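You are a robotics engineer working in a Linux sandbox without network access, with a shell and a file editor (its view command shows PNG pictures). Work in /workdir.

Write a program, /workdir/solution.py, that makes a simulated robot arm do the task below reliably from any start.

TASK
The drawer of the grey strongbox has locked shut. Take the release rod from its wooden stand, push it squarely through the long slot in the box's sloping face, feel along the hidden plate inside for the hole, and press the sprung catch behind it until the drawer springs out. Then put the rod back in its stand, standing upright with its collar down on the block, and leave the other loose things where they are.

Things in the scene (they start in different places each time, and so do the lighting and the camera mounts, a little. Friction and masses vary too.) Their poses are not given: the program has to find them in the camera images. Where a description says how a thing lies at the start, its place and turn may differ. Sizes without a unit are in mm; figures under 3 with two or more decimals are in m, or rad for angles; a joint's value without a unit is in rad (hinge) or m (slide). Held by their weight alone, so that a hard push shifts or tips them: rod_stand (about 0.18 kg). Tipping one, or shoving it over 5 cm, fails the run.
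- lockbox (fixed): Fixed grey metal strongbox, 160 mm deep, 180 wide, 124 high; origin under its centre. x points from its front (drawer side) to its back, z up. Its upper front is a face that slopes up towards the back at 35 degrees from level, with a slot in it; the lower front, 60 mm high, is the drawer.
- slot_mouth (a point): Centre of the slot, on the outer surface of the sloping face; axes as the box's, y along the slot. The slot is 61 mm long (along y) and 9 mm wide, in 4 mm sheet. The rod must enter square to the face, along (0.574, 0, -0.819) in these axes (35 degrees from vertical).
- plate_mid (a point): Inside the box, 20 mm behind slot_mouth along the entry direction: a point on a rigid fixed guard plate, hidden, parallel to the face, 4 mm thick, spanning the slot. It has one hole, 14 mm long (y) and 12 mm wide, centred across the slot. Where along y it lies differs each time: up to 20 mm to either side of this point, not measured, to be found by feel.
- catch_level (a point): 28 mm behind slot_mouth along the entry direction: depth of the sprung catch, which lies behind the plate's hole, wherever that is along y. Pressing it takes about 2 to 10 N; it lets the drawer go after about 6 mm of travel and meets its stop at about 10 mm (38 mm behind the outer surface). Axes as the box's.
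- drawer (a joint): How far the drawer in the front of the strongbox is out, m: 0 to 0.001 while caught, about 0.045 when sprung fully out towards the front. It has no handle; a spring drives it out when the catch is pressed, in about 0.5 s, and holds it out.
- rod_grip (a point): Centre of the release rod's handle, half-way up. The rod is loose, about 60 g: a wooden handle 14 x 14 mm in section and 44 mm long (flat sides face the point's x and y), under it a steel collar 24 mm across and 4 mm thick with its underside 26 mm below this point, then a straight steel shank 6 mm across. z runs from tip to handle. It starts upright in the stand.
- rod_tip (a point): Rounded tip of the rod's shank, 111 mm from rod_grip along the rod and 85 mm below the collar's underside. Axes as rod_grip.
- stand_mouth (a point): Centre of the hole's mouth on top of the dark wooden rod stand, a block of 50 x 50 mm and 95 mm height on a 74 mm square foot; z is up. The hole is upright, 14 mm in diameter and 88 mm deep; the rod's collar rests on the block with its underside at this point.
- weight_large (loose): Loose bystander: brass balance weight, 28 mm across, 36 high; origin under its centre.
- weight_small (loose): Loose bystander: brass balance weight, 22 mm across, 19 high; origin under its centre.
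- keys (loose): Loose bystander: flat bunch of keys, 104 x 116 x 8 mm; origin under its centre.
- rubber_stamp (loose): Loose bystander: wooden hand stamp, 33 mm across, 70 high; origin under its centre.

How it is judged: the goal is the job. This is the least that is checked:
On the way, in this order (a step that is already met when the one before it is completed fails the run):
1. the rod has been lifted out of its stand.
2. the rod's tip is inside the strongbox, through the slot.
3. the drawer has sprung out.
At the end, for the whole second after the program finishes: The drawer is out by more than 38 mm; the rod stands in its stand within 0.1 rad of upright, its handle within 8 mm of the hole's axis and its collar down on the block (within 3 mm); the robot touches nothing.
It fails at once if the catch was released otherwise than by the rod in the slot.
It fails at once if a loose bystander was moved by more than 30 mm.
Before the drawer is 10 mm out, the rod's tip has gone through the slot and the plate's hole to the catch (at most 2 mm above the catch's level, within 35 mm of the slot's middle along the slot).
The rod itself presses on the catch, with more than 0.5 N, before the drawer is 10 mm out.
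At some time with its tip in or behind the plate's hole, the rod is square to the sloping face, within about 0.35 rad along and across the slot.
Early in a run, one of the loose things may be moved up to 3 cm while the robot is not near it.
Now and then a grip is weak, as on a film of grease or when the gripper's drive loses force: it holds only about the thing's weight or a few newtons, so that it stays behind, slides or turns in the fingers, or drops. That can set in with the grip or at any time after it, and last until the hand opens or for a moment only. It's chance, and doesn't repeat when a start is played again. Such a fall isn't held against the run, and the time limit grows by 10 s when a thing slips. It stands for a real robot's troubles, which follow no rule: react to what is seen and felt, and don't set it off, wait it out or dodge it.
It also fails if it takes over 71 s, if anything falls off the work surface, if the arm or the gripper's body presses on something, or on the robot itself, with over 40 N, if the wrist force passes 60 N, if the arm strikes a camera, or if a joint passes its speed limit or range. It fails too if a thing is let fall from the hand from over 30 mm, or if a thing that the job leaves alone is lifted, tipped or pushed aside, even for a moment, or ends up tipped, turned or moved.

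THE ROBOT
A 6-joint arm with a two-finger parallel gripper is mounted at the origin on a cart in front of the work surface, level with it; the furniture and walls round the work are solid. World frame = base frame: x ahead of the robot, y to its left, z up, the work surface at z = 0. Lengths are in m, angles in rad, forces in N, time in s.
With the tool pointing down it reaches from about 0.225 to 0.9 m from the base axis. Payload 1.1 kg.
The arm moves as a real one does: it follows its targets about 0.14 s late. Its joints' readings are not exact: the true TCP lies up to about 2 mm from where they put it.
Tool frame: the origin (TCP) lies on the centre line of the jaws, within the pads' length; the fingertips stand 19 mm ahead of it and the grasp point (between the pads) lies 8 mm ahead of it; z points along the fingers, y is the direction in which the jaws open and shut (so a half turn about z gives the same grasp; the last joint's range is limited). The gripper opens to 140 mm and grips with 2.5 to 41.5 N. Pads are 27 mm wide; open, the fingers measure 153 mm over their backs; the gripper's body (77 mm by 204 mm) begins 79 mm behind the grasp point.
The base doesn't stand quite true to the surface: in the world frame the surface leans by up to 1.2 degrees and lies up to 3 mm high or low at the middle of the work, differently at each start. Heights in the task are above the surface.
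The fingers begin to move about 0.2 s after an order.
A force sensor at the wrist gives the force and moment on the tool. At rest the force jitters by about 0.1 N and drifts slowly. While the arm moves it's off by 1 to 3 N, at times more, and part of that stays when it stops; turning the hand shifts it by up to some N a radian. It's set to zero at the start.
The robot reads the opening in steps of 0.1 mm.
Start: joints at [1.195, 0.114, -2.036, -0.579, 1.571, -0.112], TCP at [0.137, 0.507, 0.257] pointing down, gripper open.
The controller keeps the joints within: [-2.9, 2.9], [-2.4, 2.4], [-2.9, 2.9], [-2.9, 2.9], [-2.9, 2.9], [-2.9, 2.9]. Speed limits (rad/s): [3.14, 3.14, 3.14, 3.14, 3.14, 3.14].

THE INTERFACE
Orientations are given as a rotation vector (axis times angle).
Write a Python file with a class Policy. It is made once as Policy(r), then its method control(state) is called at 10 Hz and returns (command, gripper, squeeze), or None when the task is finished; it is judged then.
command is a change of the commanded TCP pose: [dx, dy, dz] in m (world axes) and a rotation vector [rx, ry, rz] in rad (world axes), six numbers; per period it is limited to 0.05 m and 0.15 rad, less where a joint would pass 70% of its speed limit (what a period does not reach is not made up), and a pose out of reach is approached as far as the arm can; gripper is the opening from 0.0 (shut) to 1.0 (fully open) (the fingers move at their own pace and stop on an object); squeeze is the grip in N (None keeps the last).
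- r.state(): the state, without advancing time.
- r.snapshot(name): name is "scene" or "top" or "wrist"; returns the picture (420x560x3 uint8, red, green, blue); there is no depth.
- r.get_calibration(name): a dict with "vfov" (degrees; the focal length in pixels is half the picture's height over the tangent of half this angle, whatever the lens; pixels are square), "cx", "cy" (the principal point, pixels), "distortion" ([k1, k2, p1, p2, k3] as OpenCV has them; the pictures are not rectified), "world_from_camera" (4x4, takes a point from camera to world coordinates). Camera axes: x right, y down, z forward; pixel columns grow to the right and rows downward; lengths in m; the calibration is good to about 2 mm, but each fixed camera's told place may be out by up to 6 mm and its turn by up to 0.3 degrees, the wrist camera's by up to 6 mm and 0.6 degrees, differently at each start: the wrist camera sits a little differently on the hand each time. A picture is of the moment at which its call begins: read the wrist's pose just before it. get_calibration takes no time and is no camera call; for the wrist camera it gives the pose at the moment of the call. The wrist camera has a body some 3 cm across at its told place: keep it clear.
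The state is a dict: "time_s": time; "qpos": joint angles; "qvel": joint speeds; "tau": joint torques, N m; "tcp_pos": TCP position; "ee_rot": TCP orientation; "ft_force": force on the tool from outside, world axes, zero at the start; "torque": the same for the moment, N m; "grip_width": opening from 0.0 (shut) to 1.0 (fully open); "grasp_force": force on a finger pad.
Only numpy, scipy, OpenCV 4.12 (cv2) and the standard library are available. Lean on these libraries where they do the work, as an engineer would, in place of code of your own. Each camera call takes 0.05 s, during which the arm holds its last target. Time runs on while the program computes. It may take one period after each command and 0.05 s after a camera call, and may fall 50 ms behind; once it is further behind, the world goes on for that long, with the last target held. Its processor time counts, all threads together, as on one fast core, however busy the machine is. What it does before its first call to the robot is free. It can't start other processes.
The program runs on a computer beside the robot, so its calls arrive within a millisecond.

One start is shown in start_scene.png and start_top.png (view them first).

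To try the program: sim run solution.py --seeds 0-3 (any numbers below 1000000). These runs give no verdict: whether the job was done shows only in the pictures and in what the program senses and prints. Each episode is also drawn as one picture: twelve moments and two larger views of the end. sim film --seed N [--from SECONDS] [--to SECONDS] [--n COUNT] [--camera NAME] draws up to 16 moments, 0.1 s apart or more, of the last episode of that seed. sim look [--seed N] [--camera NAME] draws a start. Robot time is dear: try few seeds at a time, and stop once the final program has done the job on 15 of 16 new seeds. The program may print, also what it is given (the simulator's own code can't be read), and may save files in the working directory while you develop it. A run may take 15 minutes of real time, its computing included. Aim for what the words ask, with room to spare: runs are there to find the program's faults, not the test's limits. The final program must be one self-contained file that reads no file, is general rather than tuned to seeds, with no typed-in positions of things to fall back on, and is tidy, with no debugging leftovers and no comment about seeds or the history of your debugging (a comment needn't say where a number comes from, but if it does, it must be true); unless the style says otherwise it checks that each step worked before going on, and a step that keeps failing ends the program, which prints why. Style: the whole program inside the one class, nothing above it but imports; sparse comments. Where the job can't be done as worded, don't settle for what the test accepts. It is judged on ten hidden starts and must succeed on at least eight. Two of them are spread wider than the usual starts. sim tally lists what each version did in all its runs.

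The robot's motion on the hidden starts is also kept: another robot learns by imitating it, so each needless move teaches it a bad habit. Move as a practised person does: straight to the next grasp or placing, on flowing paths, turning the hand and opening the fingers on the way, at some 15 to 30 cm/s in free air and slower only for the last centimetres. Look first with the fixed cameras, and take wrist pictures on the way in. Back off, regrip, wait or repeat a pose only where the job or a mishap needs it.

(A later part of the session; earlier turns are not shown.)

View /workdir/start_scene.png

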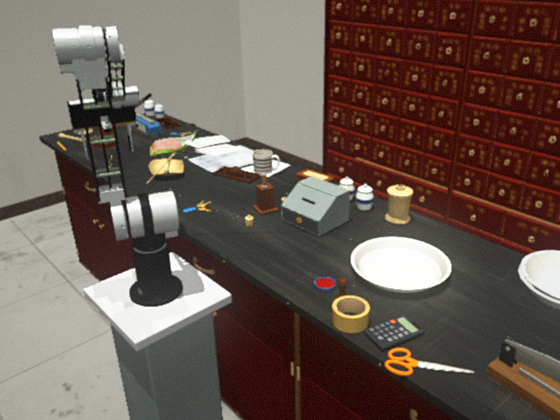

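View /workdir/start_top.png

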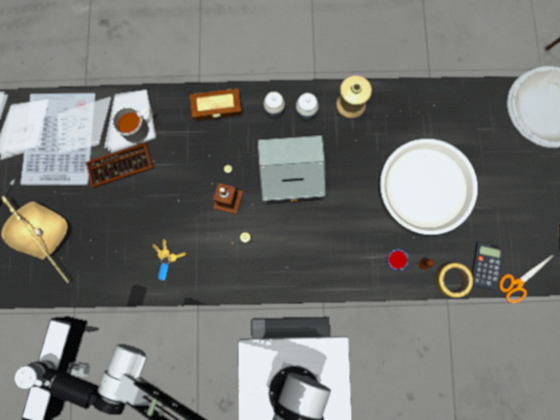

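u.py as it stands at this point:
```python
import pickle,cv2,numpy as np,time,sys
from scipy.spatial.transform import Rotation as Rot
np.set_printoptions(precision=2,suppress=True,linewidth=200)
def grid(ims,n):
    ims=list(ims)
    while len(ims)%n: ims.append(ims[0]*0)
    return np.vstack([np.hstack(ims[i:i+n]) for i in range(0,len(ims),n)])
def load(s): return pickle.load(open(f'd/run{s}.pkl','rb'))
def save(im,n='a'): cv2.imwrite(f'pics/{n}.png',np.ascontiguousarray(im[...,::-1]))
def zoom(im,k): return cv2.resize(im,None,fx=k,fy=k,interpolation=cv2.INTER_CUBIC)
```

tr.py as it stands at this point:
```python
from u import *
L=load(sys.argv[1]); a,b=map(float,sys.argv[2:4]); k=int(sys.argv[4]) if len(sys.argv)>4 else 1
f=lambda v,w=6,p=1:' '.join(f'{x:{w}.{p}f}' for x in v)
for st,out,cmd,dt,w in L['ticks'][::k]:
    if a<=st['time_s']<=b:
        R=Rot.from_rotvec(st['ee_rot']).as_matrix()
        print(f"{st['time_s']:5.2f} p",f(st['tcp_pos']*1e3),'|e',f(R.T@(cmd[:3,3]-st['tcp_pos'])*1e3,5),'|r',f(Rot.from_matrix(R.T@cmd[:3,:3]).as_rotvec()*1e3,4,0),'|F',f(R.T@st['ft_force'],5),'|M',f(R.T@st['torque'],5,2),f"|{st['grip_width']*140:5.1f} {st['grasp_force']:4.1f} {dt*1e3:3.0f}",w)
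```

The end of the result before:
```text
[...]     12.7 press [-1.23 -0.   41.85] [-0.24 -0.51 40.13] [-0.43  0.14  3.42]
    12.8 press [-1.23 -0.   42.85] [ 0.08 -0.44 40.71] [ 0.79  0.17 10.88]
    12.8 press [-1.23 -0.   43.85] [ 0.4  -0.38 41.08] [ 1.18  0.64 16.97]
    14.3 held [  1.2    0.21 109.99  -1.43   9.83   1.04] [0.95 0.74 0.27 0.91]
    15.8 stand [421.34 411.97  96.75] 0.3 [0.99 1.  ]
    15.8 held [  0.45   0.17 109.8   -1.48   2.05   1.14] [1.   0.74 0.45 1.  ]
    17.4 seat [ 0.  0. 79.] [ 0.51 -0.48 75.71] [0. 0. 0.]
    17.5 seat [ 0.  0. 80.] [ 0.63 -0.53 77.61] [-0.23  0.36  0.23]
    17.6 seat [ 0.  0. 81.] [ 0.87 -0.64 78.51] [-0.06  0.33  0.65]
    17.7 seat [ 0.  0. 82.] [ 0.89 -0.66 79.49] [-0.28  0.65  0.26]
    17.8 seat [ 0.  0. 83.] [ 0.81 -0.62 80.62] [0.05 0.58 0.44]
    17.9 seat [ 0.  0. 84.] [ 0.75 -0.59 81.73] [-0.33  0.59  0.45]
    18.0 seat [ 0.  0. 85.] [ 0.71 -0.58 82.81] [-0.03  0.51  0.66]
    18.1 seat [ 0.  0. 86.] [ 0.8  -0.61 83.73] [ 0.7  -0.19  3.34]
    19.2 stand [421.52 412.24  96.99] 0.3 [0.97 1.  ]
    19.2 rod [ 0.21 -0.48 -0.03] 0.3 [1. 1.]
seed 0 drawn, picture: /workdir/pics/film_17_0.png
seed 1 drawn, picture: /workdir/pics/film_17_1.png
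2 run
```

```bash
cd /workdir; cat > m.py <<'E'
from u import *
ims=[]
for k in (0,1):
    S=load(k)['snaps']; print([(s[0][0],round(s[1]['time_s'],1)) for s in S])
    ims+=[S[i][3] for i in (5,10,11,12,13,16)]
save(grid(ims,3))
E
python3 m.py; python3 tr.py 1 2 9
```

View /workdir/pics/a.png

View /workdir/pics/film_17_1.png

```text
[('t', 0.0), ('s', 0.1), ('w', 0.1), ('w', 1.8), ('w', 2.7), ('w', 4.5), ('w', 4.9), ('w', 5.5), ('w', 6.9), ('w', 7.3), ('w', 9.5), ('w', 11.2), ('w', 11.8), ('s', 11.8), ('w', 12.7), ('w', 14.2), ('w', 17.6)]
[('t', 0.0), ('s', 0.1), ('w', 0.1), ('w', 1.1), ('w', 2.1), ('w', 4.0), ('w', 4.3), ('w', 4.8), ('w', 6.1), ('w', 6.5), ('w', 11.1), ('w', 12.8), ('w', 13.5), ('s', 13.6), ('w', 14.3), ('w', 15.8), ('w', 19.2)]
 2.00 p  424.3  410.7  175.7 |e  -0.6   0.1  25.3 |r    0   -5   60 |F  -0.7  -0.3   0.0 |M -0.02  0.02  0.01 | 50.0  0.0   0 approach_rod/follow
 2.10 p  424.6  410.6  165.6 |e  -1.1  -0.2  24.9 |r   -0   -4   19 |F  -0.8  -0.3  -0.2 |M -0.03  0.02 -0.00 | 50.0  0.0  19 approach_rod/follow
 2.25 p  424.1  410.3  151.9 |e  -0.9  -1.0  19.2 |r   -1   -1    2 |F  -0.3  -0.3   0.3 |M -0.03 -0.00  0.01 | 50.0  0.0   0 approach_rod/follow
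 2.35 p  424.5  410.6  145.1 |e  -1.9  -1.4  18.4 |r   -4   -3   -1 |F  -0.6  -0.3  -0.5 |M -0.01  0.01 -0.01 | 50.0  0.0   0 approach_rod/follow
 2.45 p  423.9  410.9  136.8 |e  -1.8  -1.6  13.8 |r   -4   -2   -2 |F  -1.0   0.3  -0.1 |M -0.02  0.00 -0.00 | 50.0  0.0   0 approach_rod/follow
 2.55 p  423.0  411.6  129.7 |e  -1.1  -1.1   8.0 |r   -2   -1   -1 |F  -1.0  -0.4   0.4 |M -0.00  0.03  0.01 | 50.0  0.0   0 approach_rod/follow
 2.65 p  422.3  412.3  125.1 |e  -0.6  -0.2   3.4 |r   -1   -1   -1 |F  -0.8  -0.4  -0.2 |M -0.01  0.02 -0.01 | 50.0  0.0   0 grip/until
 2.75 p  422.0  412.8  123.1 |e  -0.4   0.3   1.4 |r    0   -2   -0 |F  -0.9  -0.1  -0.1 |M -0.01  0.02 -0.00 | 50.0  0.0   0 grip/until
 2.85 p  422.0  413.1  122.7 |e  -0.4   0.6   1.1 |r   -0   -2   -0 |F  -0.8  -0.3  -0.1 |M -0.01  0.02  0.01 | 50.0  0.0   0 grip/until
 2.95 p  422.0  413.2  122.8 |e  -0.5   0.7   1.1 |r   -0   -3   -0 |F  -1.0  -0.3   0.1 |M -0.00  0.02  0.00 | 36.5  0.0   0 grip/until
 3.05 p  422.0  413.2  122.8 |e  -0.5   0.7   1.2 |r   -0   -3    0 |F  -1.0  -0.2  -0.1 |M -0.00  0.02 -0.01 | 15.6  0.0   0 grip/until
 3.15 p  422.1  413.2  122.8 |e  -0.6   0.7   1.2 |r   -0   -3    0 |F  -1.3  -0.1  -1.1 |M -0.03 -0.06 -0.01 | 13.9 35.0   0 grip
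 3.25 p  422.1  413.2  122.8 |e  -0.5   0.7  -2.3 |r   -0   -3    0 |F  -1.3  -0.0  -1.4 |M -0.06 -0.09 -0.01 | 13.9 35.0   0 lift/follow
 3.35 p  422.1  413.2  122.8 |e  -0.5   0.7 -12.2 |r   -0   -3    0 |F  -1.6   0.3  -1.8 |M -0.07 -0.11 -0.00 | 13.9 35.0   0 lift/follow
 3.45 p  421.0  412.3  123.4 |e   0.6   0.0 -27.2 |r    3    1   -0 |F  -1.1  -0.4   1.3 |M -0.02  0.01  0.00 | 13.9 35.0   0 lift/follow
 3.55 p  420.5  411.9  130.3 |e   1.2  -0.3 -39.7 |r    4    4   -0 |F  -1.1  -0.5   2.3 |M -0.01  0.00 -0.01 | 13.9 35.0   0 lift/follow
 3.65 p  421.4  412.7  144.8 |e   0.5   0.2 -46.8 |r    3    1   -0 |F  -0.8  -0.3   2.4 |M -0.00  0.03  0.01 | 13.9 35.0   0 lift/follow
 3.75 p  422.0  413.1  163.1 |e   0.3   0.5 -50.2 |r    2    0   -0 |F   0.4  -0.2   1.4 |M -0.00 -0.00  0.00 | 13.9 35.0   0 lift/follow
 3.85 p  422.5  413.5  183.8 |e   0.2   0.6 -49.0 |r    1   -1   -0 |F  -0.4  -0.6   1.8 |M -0.00 -0.00  0.00 | 13.9 35.0   0 lift/follow
 3.95 p  423.0  414.0  205.5 |e  -0.6   3.3 -42.6 |r    1    3   -1 |F  -2.2   0.0   2.8 |M -0.01  0.02  0.02 | 13.9 35.0  10 carry_to_slot
 4.10 p  423.8  414.6  231.9 |e  -2.7  11.0 -25.8 |r   -0   11   -3 |F  -0.9  -0.5   0.7 |M  0.01  0.04 -0.01 | 13.9 35.0   0 carry_to_slot
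 4.20 p  422.7  412.7  243.1 |e  -4.2  21.3 -17.2 |r    3   32   -5 |F  -1.1  -0.3   1.0 |M  0.04  0.01  0.02 | 13.9 35.0   0 carry_to_slot
 4.30 p  423.1  407.3  254.7 |e  -7.7  32.3  -4.8 |r    3   47   -9 |F   0.2  -1.1   0.0 |M  0.07  0.06 -0.01 | 13.9 35.0   8 carry_to_slot/follow
 4.45 p  421.7  393.1  261.2 |e  -9.8  38.7   2.6 |r    4   61  -13 |F  -1.0  -0.8   0.0 |M  0.06 -0.00  0.00 | 13.9 35.0   0 carry_to_slot/follow
 4.55 p  420.5  380.0  260.5 |e -13.2  49.5   2.7 |r    6   81  -16 |F   0.6  -0.9   0.1 |M  0.05 -0.01 -0.00 | 13.9 35.0   0 carry_to_slot/follow
 4.65 p  418.3  361.1  259.2 |e -15.6  57.3   2.2 |r    7   96  -19 |F   0.1   0.2   0.5 |M  0.03 -0.05 -0.00 | 13.9 35.0   0 carry_to_slot/follow
 4.75 p  415.8  338.2  258.2 |e -18.0  63.3   1.7 |r    8  107  -21 |F  -0.3  -0.7   0.2 |M  0.02 -0.09  0.01 | 13.9 35.0   8 carry_to_slot/follow
 4.90 p  411.4  305.4  256.6 |e -17.4  60.9   0.6 |r    8  105  -22 |F  -1.3  -1.2   0.8 |M  0.04 -0.15 -0.00 | 13.9 35.0   0 carry_to_slot/follow
 5.00 p  409.8  282.8  255.8 |e -21.5  68.5  -0.3 |r    7  115  -23 |F  -1.5  -0.4  -0.3 |M  0.02 -0.15 -0.01 | 13.9 35.0   0 carry_to_slot/follow
 5.10 p  406.6  253.9  254.1 |e -22.5  69.7  -1.8 |r    7  119  -24 |F  -1.1  -1.0   0.9 |M -0.01 -0.22 -0.01 | 13.9 35.0   0 carry_to_slot/follow
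 5.20 p  403.1  223.6  252.6 |e -22.7  68.3  -3.2 |r    7  117  -24 |F  -1.7  -0.5   0.3 |M -0.01 -0.26 -0.01 | 13.9 35.0   0 carry_to_slot/follow
 5.30 p  399.6  193.2  251.0 |e -22.2  64.9  -4.5 |r    6  112  -23 |F  -1.8   0.4  -0.0 |M -0.03 -0.32 -0.00 | 13.9 35.0   0 carry_to_slot/follow
 5.40 p  396.1  163.7  249.4 |e -20.9  59.7  -5.4 |r    5  103  -22 |F  -2.5   0.4   1.1 |M -0.05 -0.37 -0.01 | 13.9 35.0   0 carry_to_slot/follow
 5.50 p  392.8  136.0  247.8 |e -18.8  53.0  -5.9 |r    5   92  -20 |F  -1.8   0.6   0.2 |M -0.04 -0.39 -0.01 | 13.9 35.0   0 carry_to_slot/follow
 5.60 p  389.8  110.7  246.4 |e -15.8  45.0  -4.3 |r    4   79  -18 |F  -1.8  -0.8   1.1 |M -0.05 -0.44 -0.02 | 13.9 35.0   0 carry_to_slot/follow
 5.70 p  387.2   88.7  245.6 |e -12.6  35.7   1.1 |r    4   62  -15 |F  -2.6   0.3   0.6 |M -0.06 -0.46 -0.01 | 13.9 35.0   0 carry_to_slot/follow
 5.80 p  385.7   70.6  244.2 |e  -9.3  25.6   8.4 |r    5   43  -11 |F  -1.7   0.1   0.5 |M -0.06 -0.50 -0.00 | 13.9 35.0   0 carry_to_slot/follow
 5.90 p  386.0   57.1  241.0 |e  -5.9  14.7  15.5 |r    5   23   -7 |F  -2.3  -0.4  -0.1 |M -0.05 -0.51 -0.03 | 13.9 35.0   0 carry_to_slot/follow
 6.00 p  388.1   48.6  235.7 |e  -3.0   5.9  20.7 |r    5    8   -4 |F  -2.5   0.7  -0.8 |M -0.06 -0.53 -0.02 | 13.9 35.0   0 carry_to_slot/follow
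 6.10 p  391.9   45.1  228.9 |e  -0.5   6.2  23.6 |r    3  -11   -3 |F  -1.8  -0.3  -0.1 |M -0.04 -0.53 -0.02 | 13.9 35.0  18 carry_to_slot/follow
 6.25 p  397.2   44.5  217.5 |e   3.1   9.2  20.6 |r   -1  -19   -4 |F  -1.8  -1.1  -0.0 |M  0.01 -0.56 -0.01 | 13.9 35.0   0 carry_to_slot/follow
 6.35 p  402.7   43.1  212.1 |e   2.1   6.4  20.2 |r   -0  -14   -2 |F  -2.3  -0.3   0.2 |M  0.01 -0.49 -0.00 | 13.9 35.0   0 carry_to_slot/follow
 6.45 p  409.6   41.2  205.8 |e   0.8   2.8  16.0 |r    0   -5   -1 |F  -1.4  -0.0   1.0 |M -0.01 -0.47 -0.01 | 13.9 35.0   0 carry_to_slot/follow
 6.55 p  414.7   40.2  200.0 |e   0.6   0.6  10.3 |r    5   -6   -1 |F  -1.2  -0.7   0.3 |M -0.03 -0.48 -0.00 | 13.9 35.0  20 carry_to_slot/follow
 6.70 p  418.4   40.8  193.8 |e   1.3   0.3   3.1 |r    8   -7   -1 |F  -2.2   0.2  -0.0 |M -0.02 -0.51 -0.01 | 13.9 35.0   0 carry_to_slot/follow
 6.80 p  420.0   41.1  193.3 |e   0.1   0.2   4.7 |r    6   -7   -1 |F  -2.0  -0.5   0.7 |M -0.02 -0.48  0.00 | 13.9 35.0   1 enter_slot/steer
 6.90 p  421.2   41.5  192.9 |e  -1.0   0.2   6.8 |r    3   -5   -1 |F  -1.9  -0.2   0.6 |M -0.02 -0.51 -0.01 | 13.9 35.0   1 enter_slot/steer
 7.00 p  422.4   41.9  191.7 |e  -1.9   0.4   8.0 |r    2   -4    0 |F  -1.5  -0.2   0.2 |M -0.00 -0.49 -0.01 | 13.9 35.0   0 enter_slot/steer
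 7.10 p  423.8   42.5  188.9 |e  -1.8   0.6   7.9 |r    1   -3    1 |F  -1.7  -0.3   0.1 |M -0.01 -0.48 -0.01 | 13.9 35.0   0 enter_slot/steer
 7.20 p  425.0   43.0  185.7 |e  -1.1   0.7   7.5 |r   -0   -2    0 |F  -2.0  -0.3   0.3 |M -0.01 -0.49 -0.02 | 13.9 35.0   0 enter_slot/steer
 7.30 p  426.4   43.3  182.8 |e  -0.7   0.7   7.3 |r   -0   -2    0 |F  -2.1   0.2   0.4 |M -0.02 -0.48 -0.00 | 13.9 35.0   0 enter_slot/steer
 7.40 p  427.9   43.7  180.2 |e  -0.6   0.7   7.3 |r   -0   -2    0 |F  -1.7   0.1   0.2 |M -0.02 -0.49  0.01 | 13.9 35.0   0 enter_slot/steer
 7.50 p  429.6   44.2  177.8 |e  -0.7   0.6   7.3 |r    0   -2    0 |F  -1.5  -0.2  -0.1 |M -0.01 -0.47 -0.01 | 13.9 35.0   0 enter_slot/steer
 7.60 p  431.2   44.6  175.4 |e  -0.7   0.6   5.4 |r    0   -2    0 |F  -1.6  -0.3   0.4 |M -0.01 -0.47 -0.00 | 13.9 35.0   0 enter_slot/steer
 7.70 p  432.7   45.0  173.0 |e  -0.7   0.6   3.5 |r    0   -2    0 |F  -1.5   0.1   0.3 |M -0.02 -0.50 -0.01 | 13.9 35.0   0 enter_slot/steer
 7.80 p  433.6   45.2  171.4 |e  -0.6   0.6   2.7 |r   -0   -1   -0 |F  -1.4  -0.2  -0.2 |M -0.01 -0.49  0.01 | 13.9 35.0   0 enter_slot/steer
 7.90 p  434.2   45.4  170.7 |e  -0.7   0.6   2.8 |r    0   -2    0 |F  -1.6  -0.1   0.2 |M -0.01 -0.48 -0.01 | 13.9 35.0   0 enter_slot/steer
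 8.00 p  434.8   45.5  170.0 |e  -0.9   0.6   2.8 |r    0   -2    0 |F  -1.4  -0.2  -0.0 |M -0.01 -0.48 -0.01 | 13.9 35.0   0 enter_slot/steer
 8.10 p  435.3   45.7  169.2 |e  -0.9   0.6   2.8 |r    0   -2    0 |F  -1.5  -0.2  -0.0 |M -0.01 -0.48  0.00 | 13.9 35.0   0 enter_slot/steer
 8.20 p  435.8   45.8  168.3 |e  -0.8   0.6   2.8 |r    0   -2    0 |F  -1.4  -0.5   0.5 |M -0.01 -0.49  0.00 | 13.9 35.0   0 enter_slot/steer
 8.30 p  436.4   46.0  167.4 |e  -0.8   0.6   2.8 |r    0   -2    0 |F  -1.6  -0.4  -0.7 |M -0.02 -0.48 -0.02 | 13.9 35.0   0 enter_slot/steer
 8.40 p  436.8   46.1  167.1 |e  -1.0   2.1   1.3 |r    1   -4    0 |F  -2.6  -0.5  -9.6 |M  0.10 -0.87 -0.02 | 13.9 35.0   0 feel_for_hole/steer
 8.50 p  437.0   46.1  167.0 |e  -1.1   3.6   0.1 |r    2   -6    1 |F  -3.3  -0.9 -15.8 |M  0.21 -1.08 -0.00 | 13.9 35.0   0 feel_for_hole/steer
 8.60 p  437.0   45.9  167.0 |e  -1.1   4.8  -0.9 |r    1   -6    1 |F  -3.5  -1.8 -12.8 |M  0.36 -1.03 -0.02 | 13.9 35.0   0 feel_for_hole/steer
 8.70 p  436.9   45.2  167.1 |e  -0.9   5.7  -1.2 |r   -2   -4    2 |F  -2.3  -2.5  -5.9 |M  0.63 -0.64 -0.01 | 13.9 35.0   1 feel_for_hole/steer
 8.80 p  437.1   43.2  167.3 |e  -0.7   3.7  -0.1 |r   -1   -2    2 |F  -1.7  -0.6  -0.4 |M  0.09 -0.48 -0.01 | 13.9 35.0   1 feel_for_hole/steer
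 8.90 p  437.4   41.2  167.7 |e  -0.8   1.7   1.1 |r    0   -2    1 |F  -1.8  -0.2   0.3 |M -0.02 -0.49 -0.02 | 13.9 35.0   0 feel_for_hole/steer
 9.00 p  437.7   40.4  167.9 |e  -1.0   0.9   2.0 |r    1   -2    0 |F  -1.7  -0.2   0.3 |M  0.00 -0.49 -0.02 | 13.9 35.0   0 feel_for_hole/steer
```

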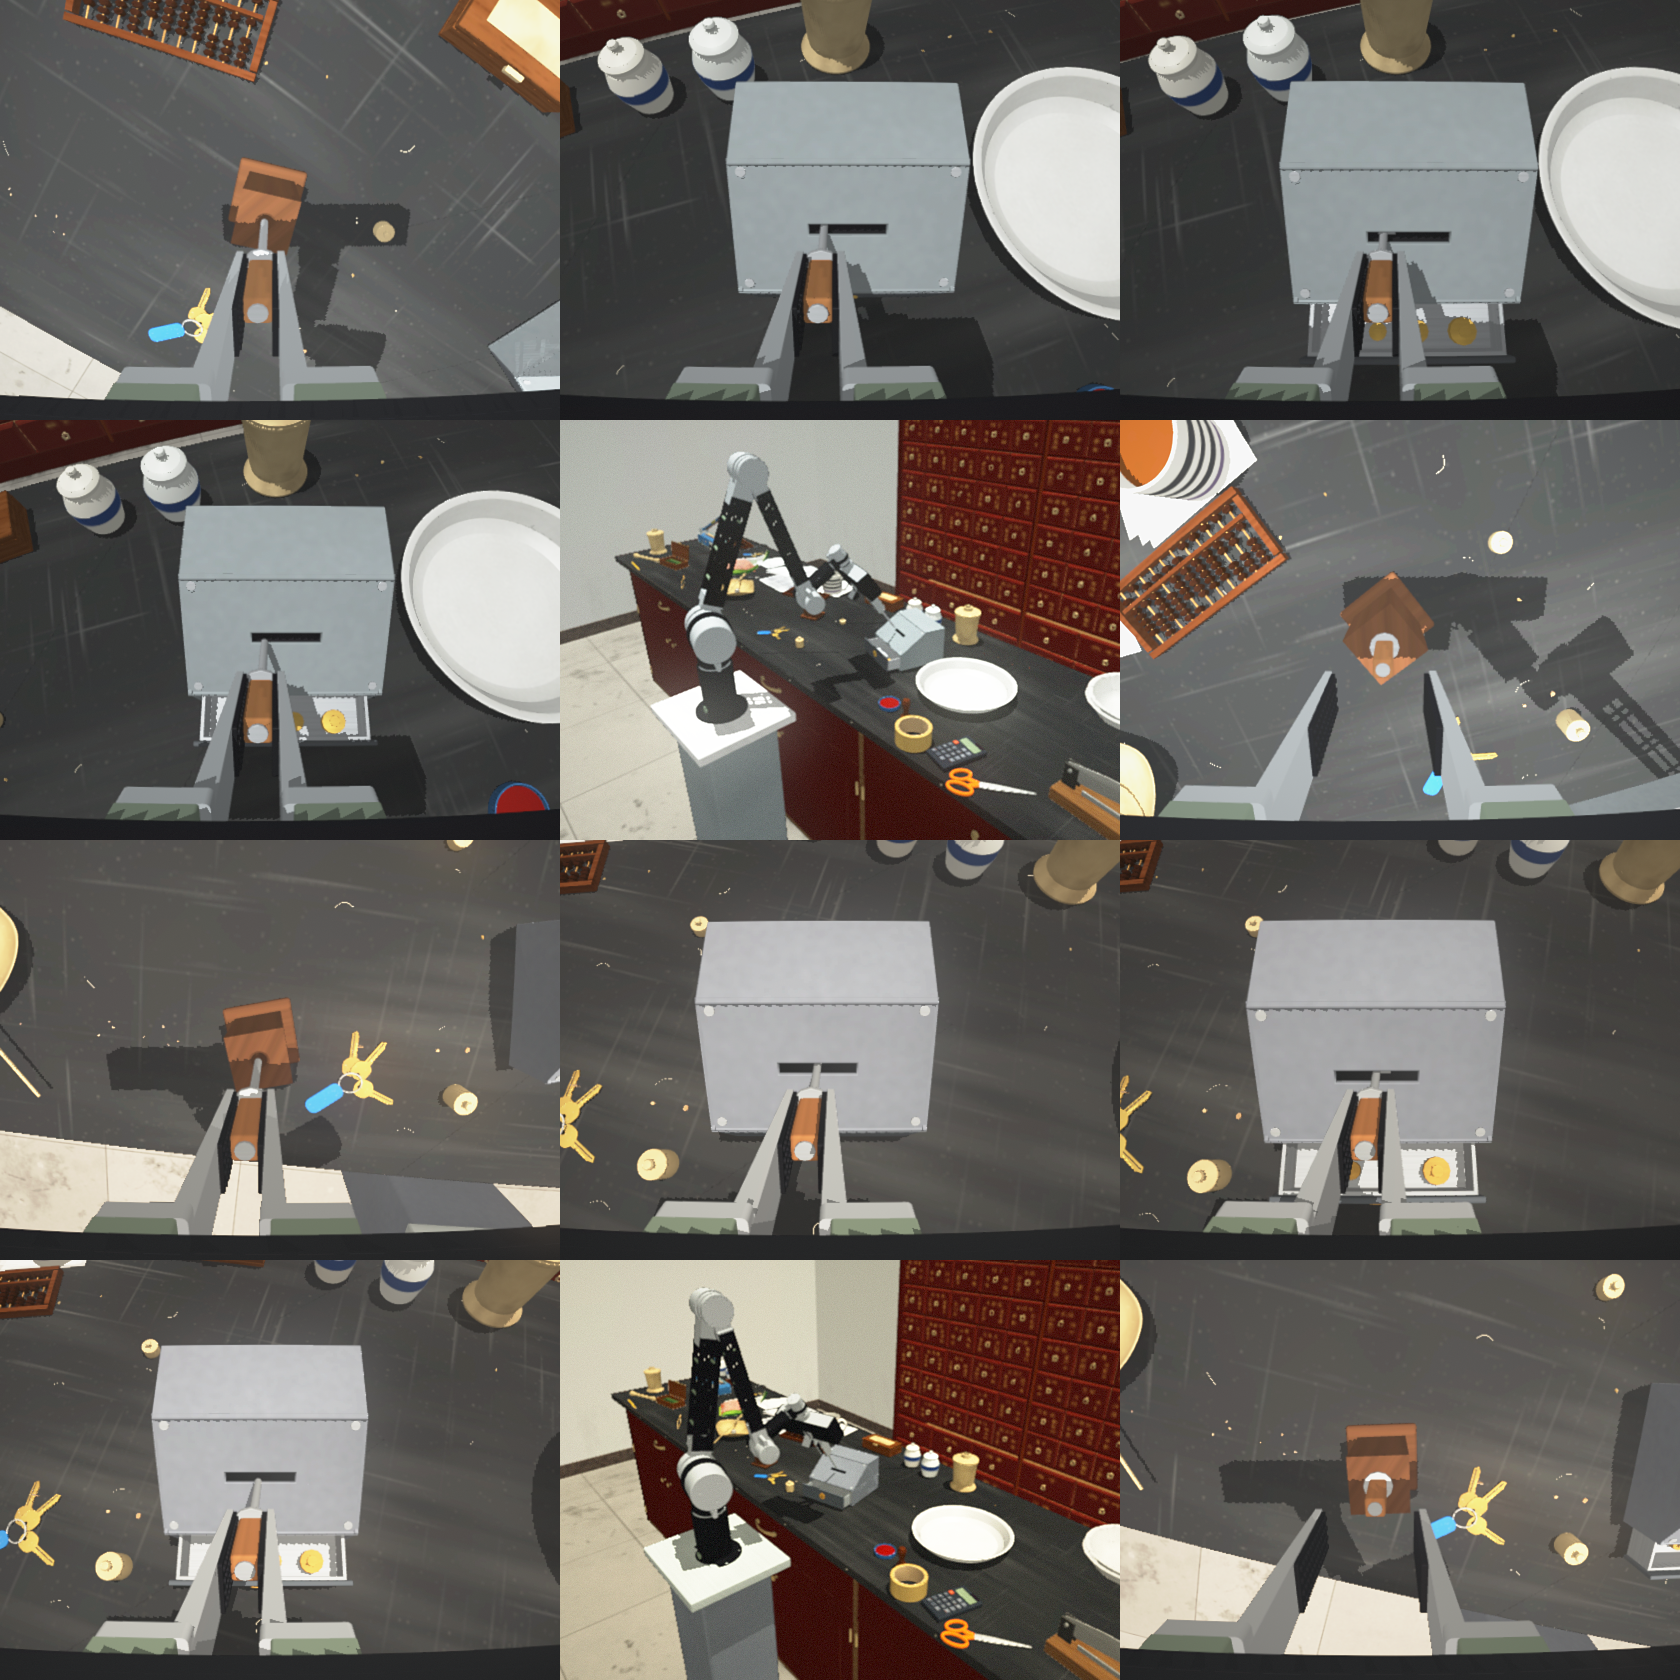

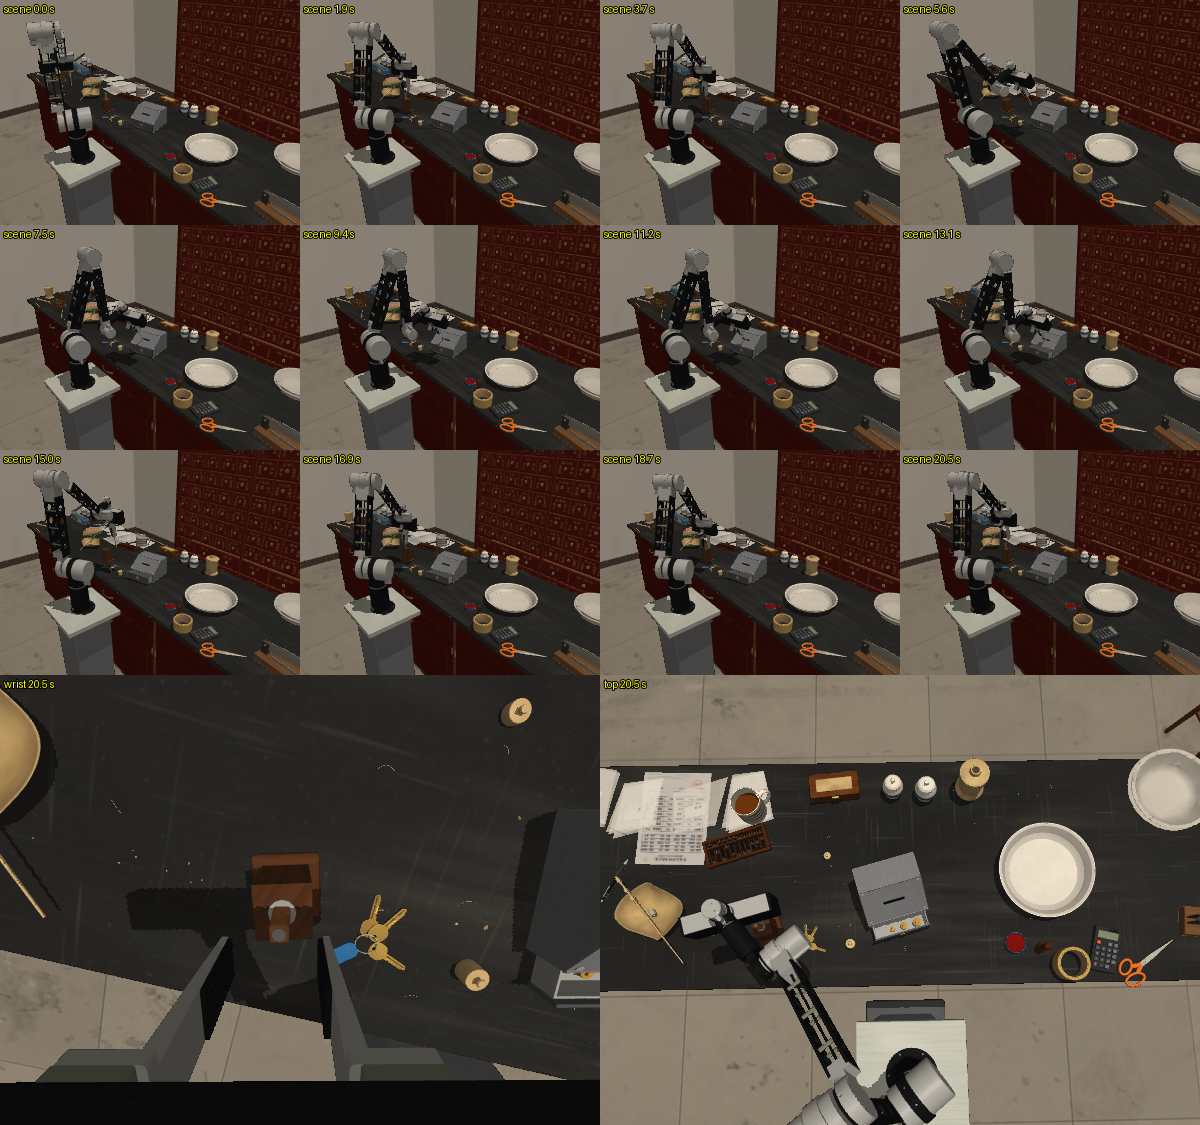

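```bash
cd /workdir; cat > kin.py <<'E'
from u import *
from scipy.optimize import least_squares
Q=[];P=[];R=[]
for k in (0,1,2):
    for t in load(k)['ticks'][::2]: Q.append(t[0]['qpos']);P.append(t[0]['tcp_pos']);R.append(t[0]['ee_rot'])
Q=np.array(Q);P=np.array(P);R=Rot.from_rotvec(R)
print(Q.min(0),Q.max(0))
import itertools
ax=np.eye(3);best=[]
for a5,a6 in itertools.product((0,2),(0,1,2)):
  for s in itertools.product((1,-1),repeat=5):
    A=[ax[2],s[0]*ax[1],s[1]*ax[1],s[2]*ax[1],s[3]*ax[a5],s[4]*ax[a6]]
    Rs=[];c=Rot.identity(len(Q))
    for i in range(6): c=c*Rot.from_rotvec(np.outer(Q[:,i],A[i])); Rs.append(c)
    E=c.inv()*R; best.append(((E*E.mean().inv()).magnitude().mean(),A,Rs,E.mean()))
e,A,Rs,E=min(best,key=lambda b:b[0]);print(e,np.array(A),E.as_matrix())
M=np.concatenate([r.as_matrix() for r in Rs],2).reshape(-1,18)
x=np.linalg.lstsq(M,P.ravel(),rcond=1e-6)[0];print(x.reshape(6,3)*1e3,abs(M@x-P.ravel()).max())
J=np.cumsum([r.apply(v) for r,v in zip(Rs,x.reshape(6,3))],0)
i=J[2,:,2].argmin();print(J[:,i]*1e3,Q[i]);i=J[2,:,0][110:].argmin()+110;print(J[:,i]*1e3,Q[i]); i=P[:,2].argmin();print(J[:,i]*1e3)
E
python3 kin.py; sim film --seed 1 --from 12 --to 12.1 --n 1 --camera scene;  sim film --seed 1 --from 12 --to 12.1 --n 1 --camera top
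```

```text
[-0.29 -0.12 -2.78 -2.13  1.45 -0.42] [ 1.2   0.58 -1.64 -0.48  1.84  0.73]
6.264242362722623e-16 [[ 0.  0.  1.]
 [ 0.  1.  0.]
 [-0. -1. -0.]
 [ 0.  1.  0.]
 [ 0.  0.  1.]
 [-0. -1. -0.]] [[-0. -1. -0.]
 [ 0.  0. -1.]
 [ 1. -0.  0.]]
[[  -0.     14.67  245.5 ]
 [   0.     14.67  436.75]
 [  -0.     14.67  380.19]
 [   0.     14.67   76.91]
 [  -0.   -107.     76.92]
 [  -0.   -107.      0.  ]] 7.771561172376096e-16
[[   4.09   14.09  245.5 ]
 [ 235.24  -37.79  612.72]
 [ 321.23  -47.5   242.22]
 [ 386.27  -51.12  285.67]
 [ 505.33  -85.46  240.83]
 [ 563.45 -102.09  152.54]] [-0.28  0.57 -2.34 -1.94  1.57  0.01]
[[-13.65   5.38 245.5 ]
 [ -8.98  57.18 679.39]
 [ 94.04 358.26 470.83]
 [108.62 435.19 470.61]
 [136.73 506.45 363.38]
 [136.62 506.16 256.38]] [ 1.2   0.11 -2.04 -0.58  1.57 -0.11]
[[ -9.14  11.48 245.5 ]
 [137.32 146.82 634.34]
 [314.94 306.97 338.43]
 [365.97 366.34 336.99]
 [424.08 413.58 228.56]
 [422.03 412.93 121.58]]
picture: /workdir/pics/part_0_1.png
picture: /workdir/pics/part_1_1.png
```

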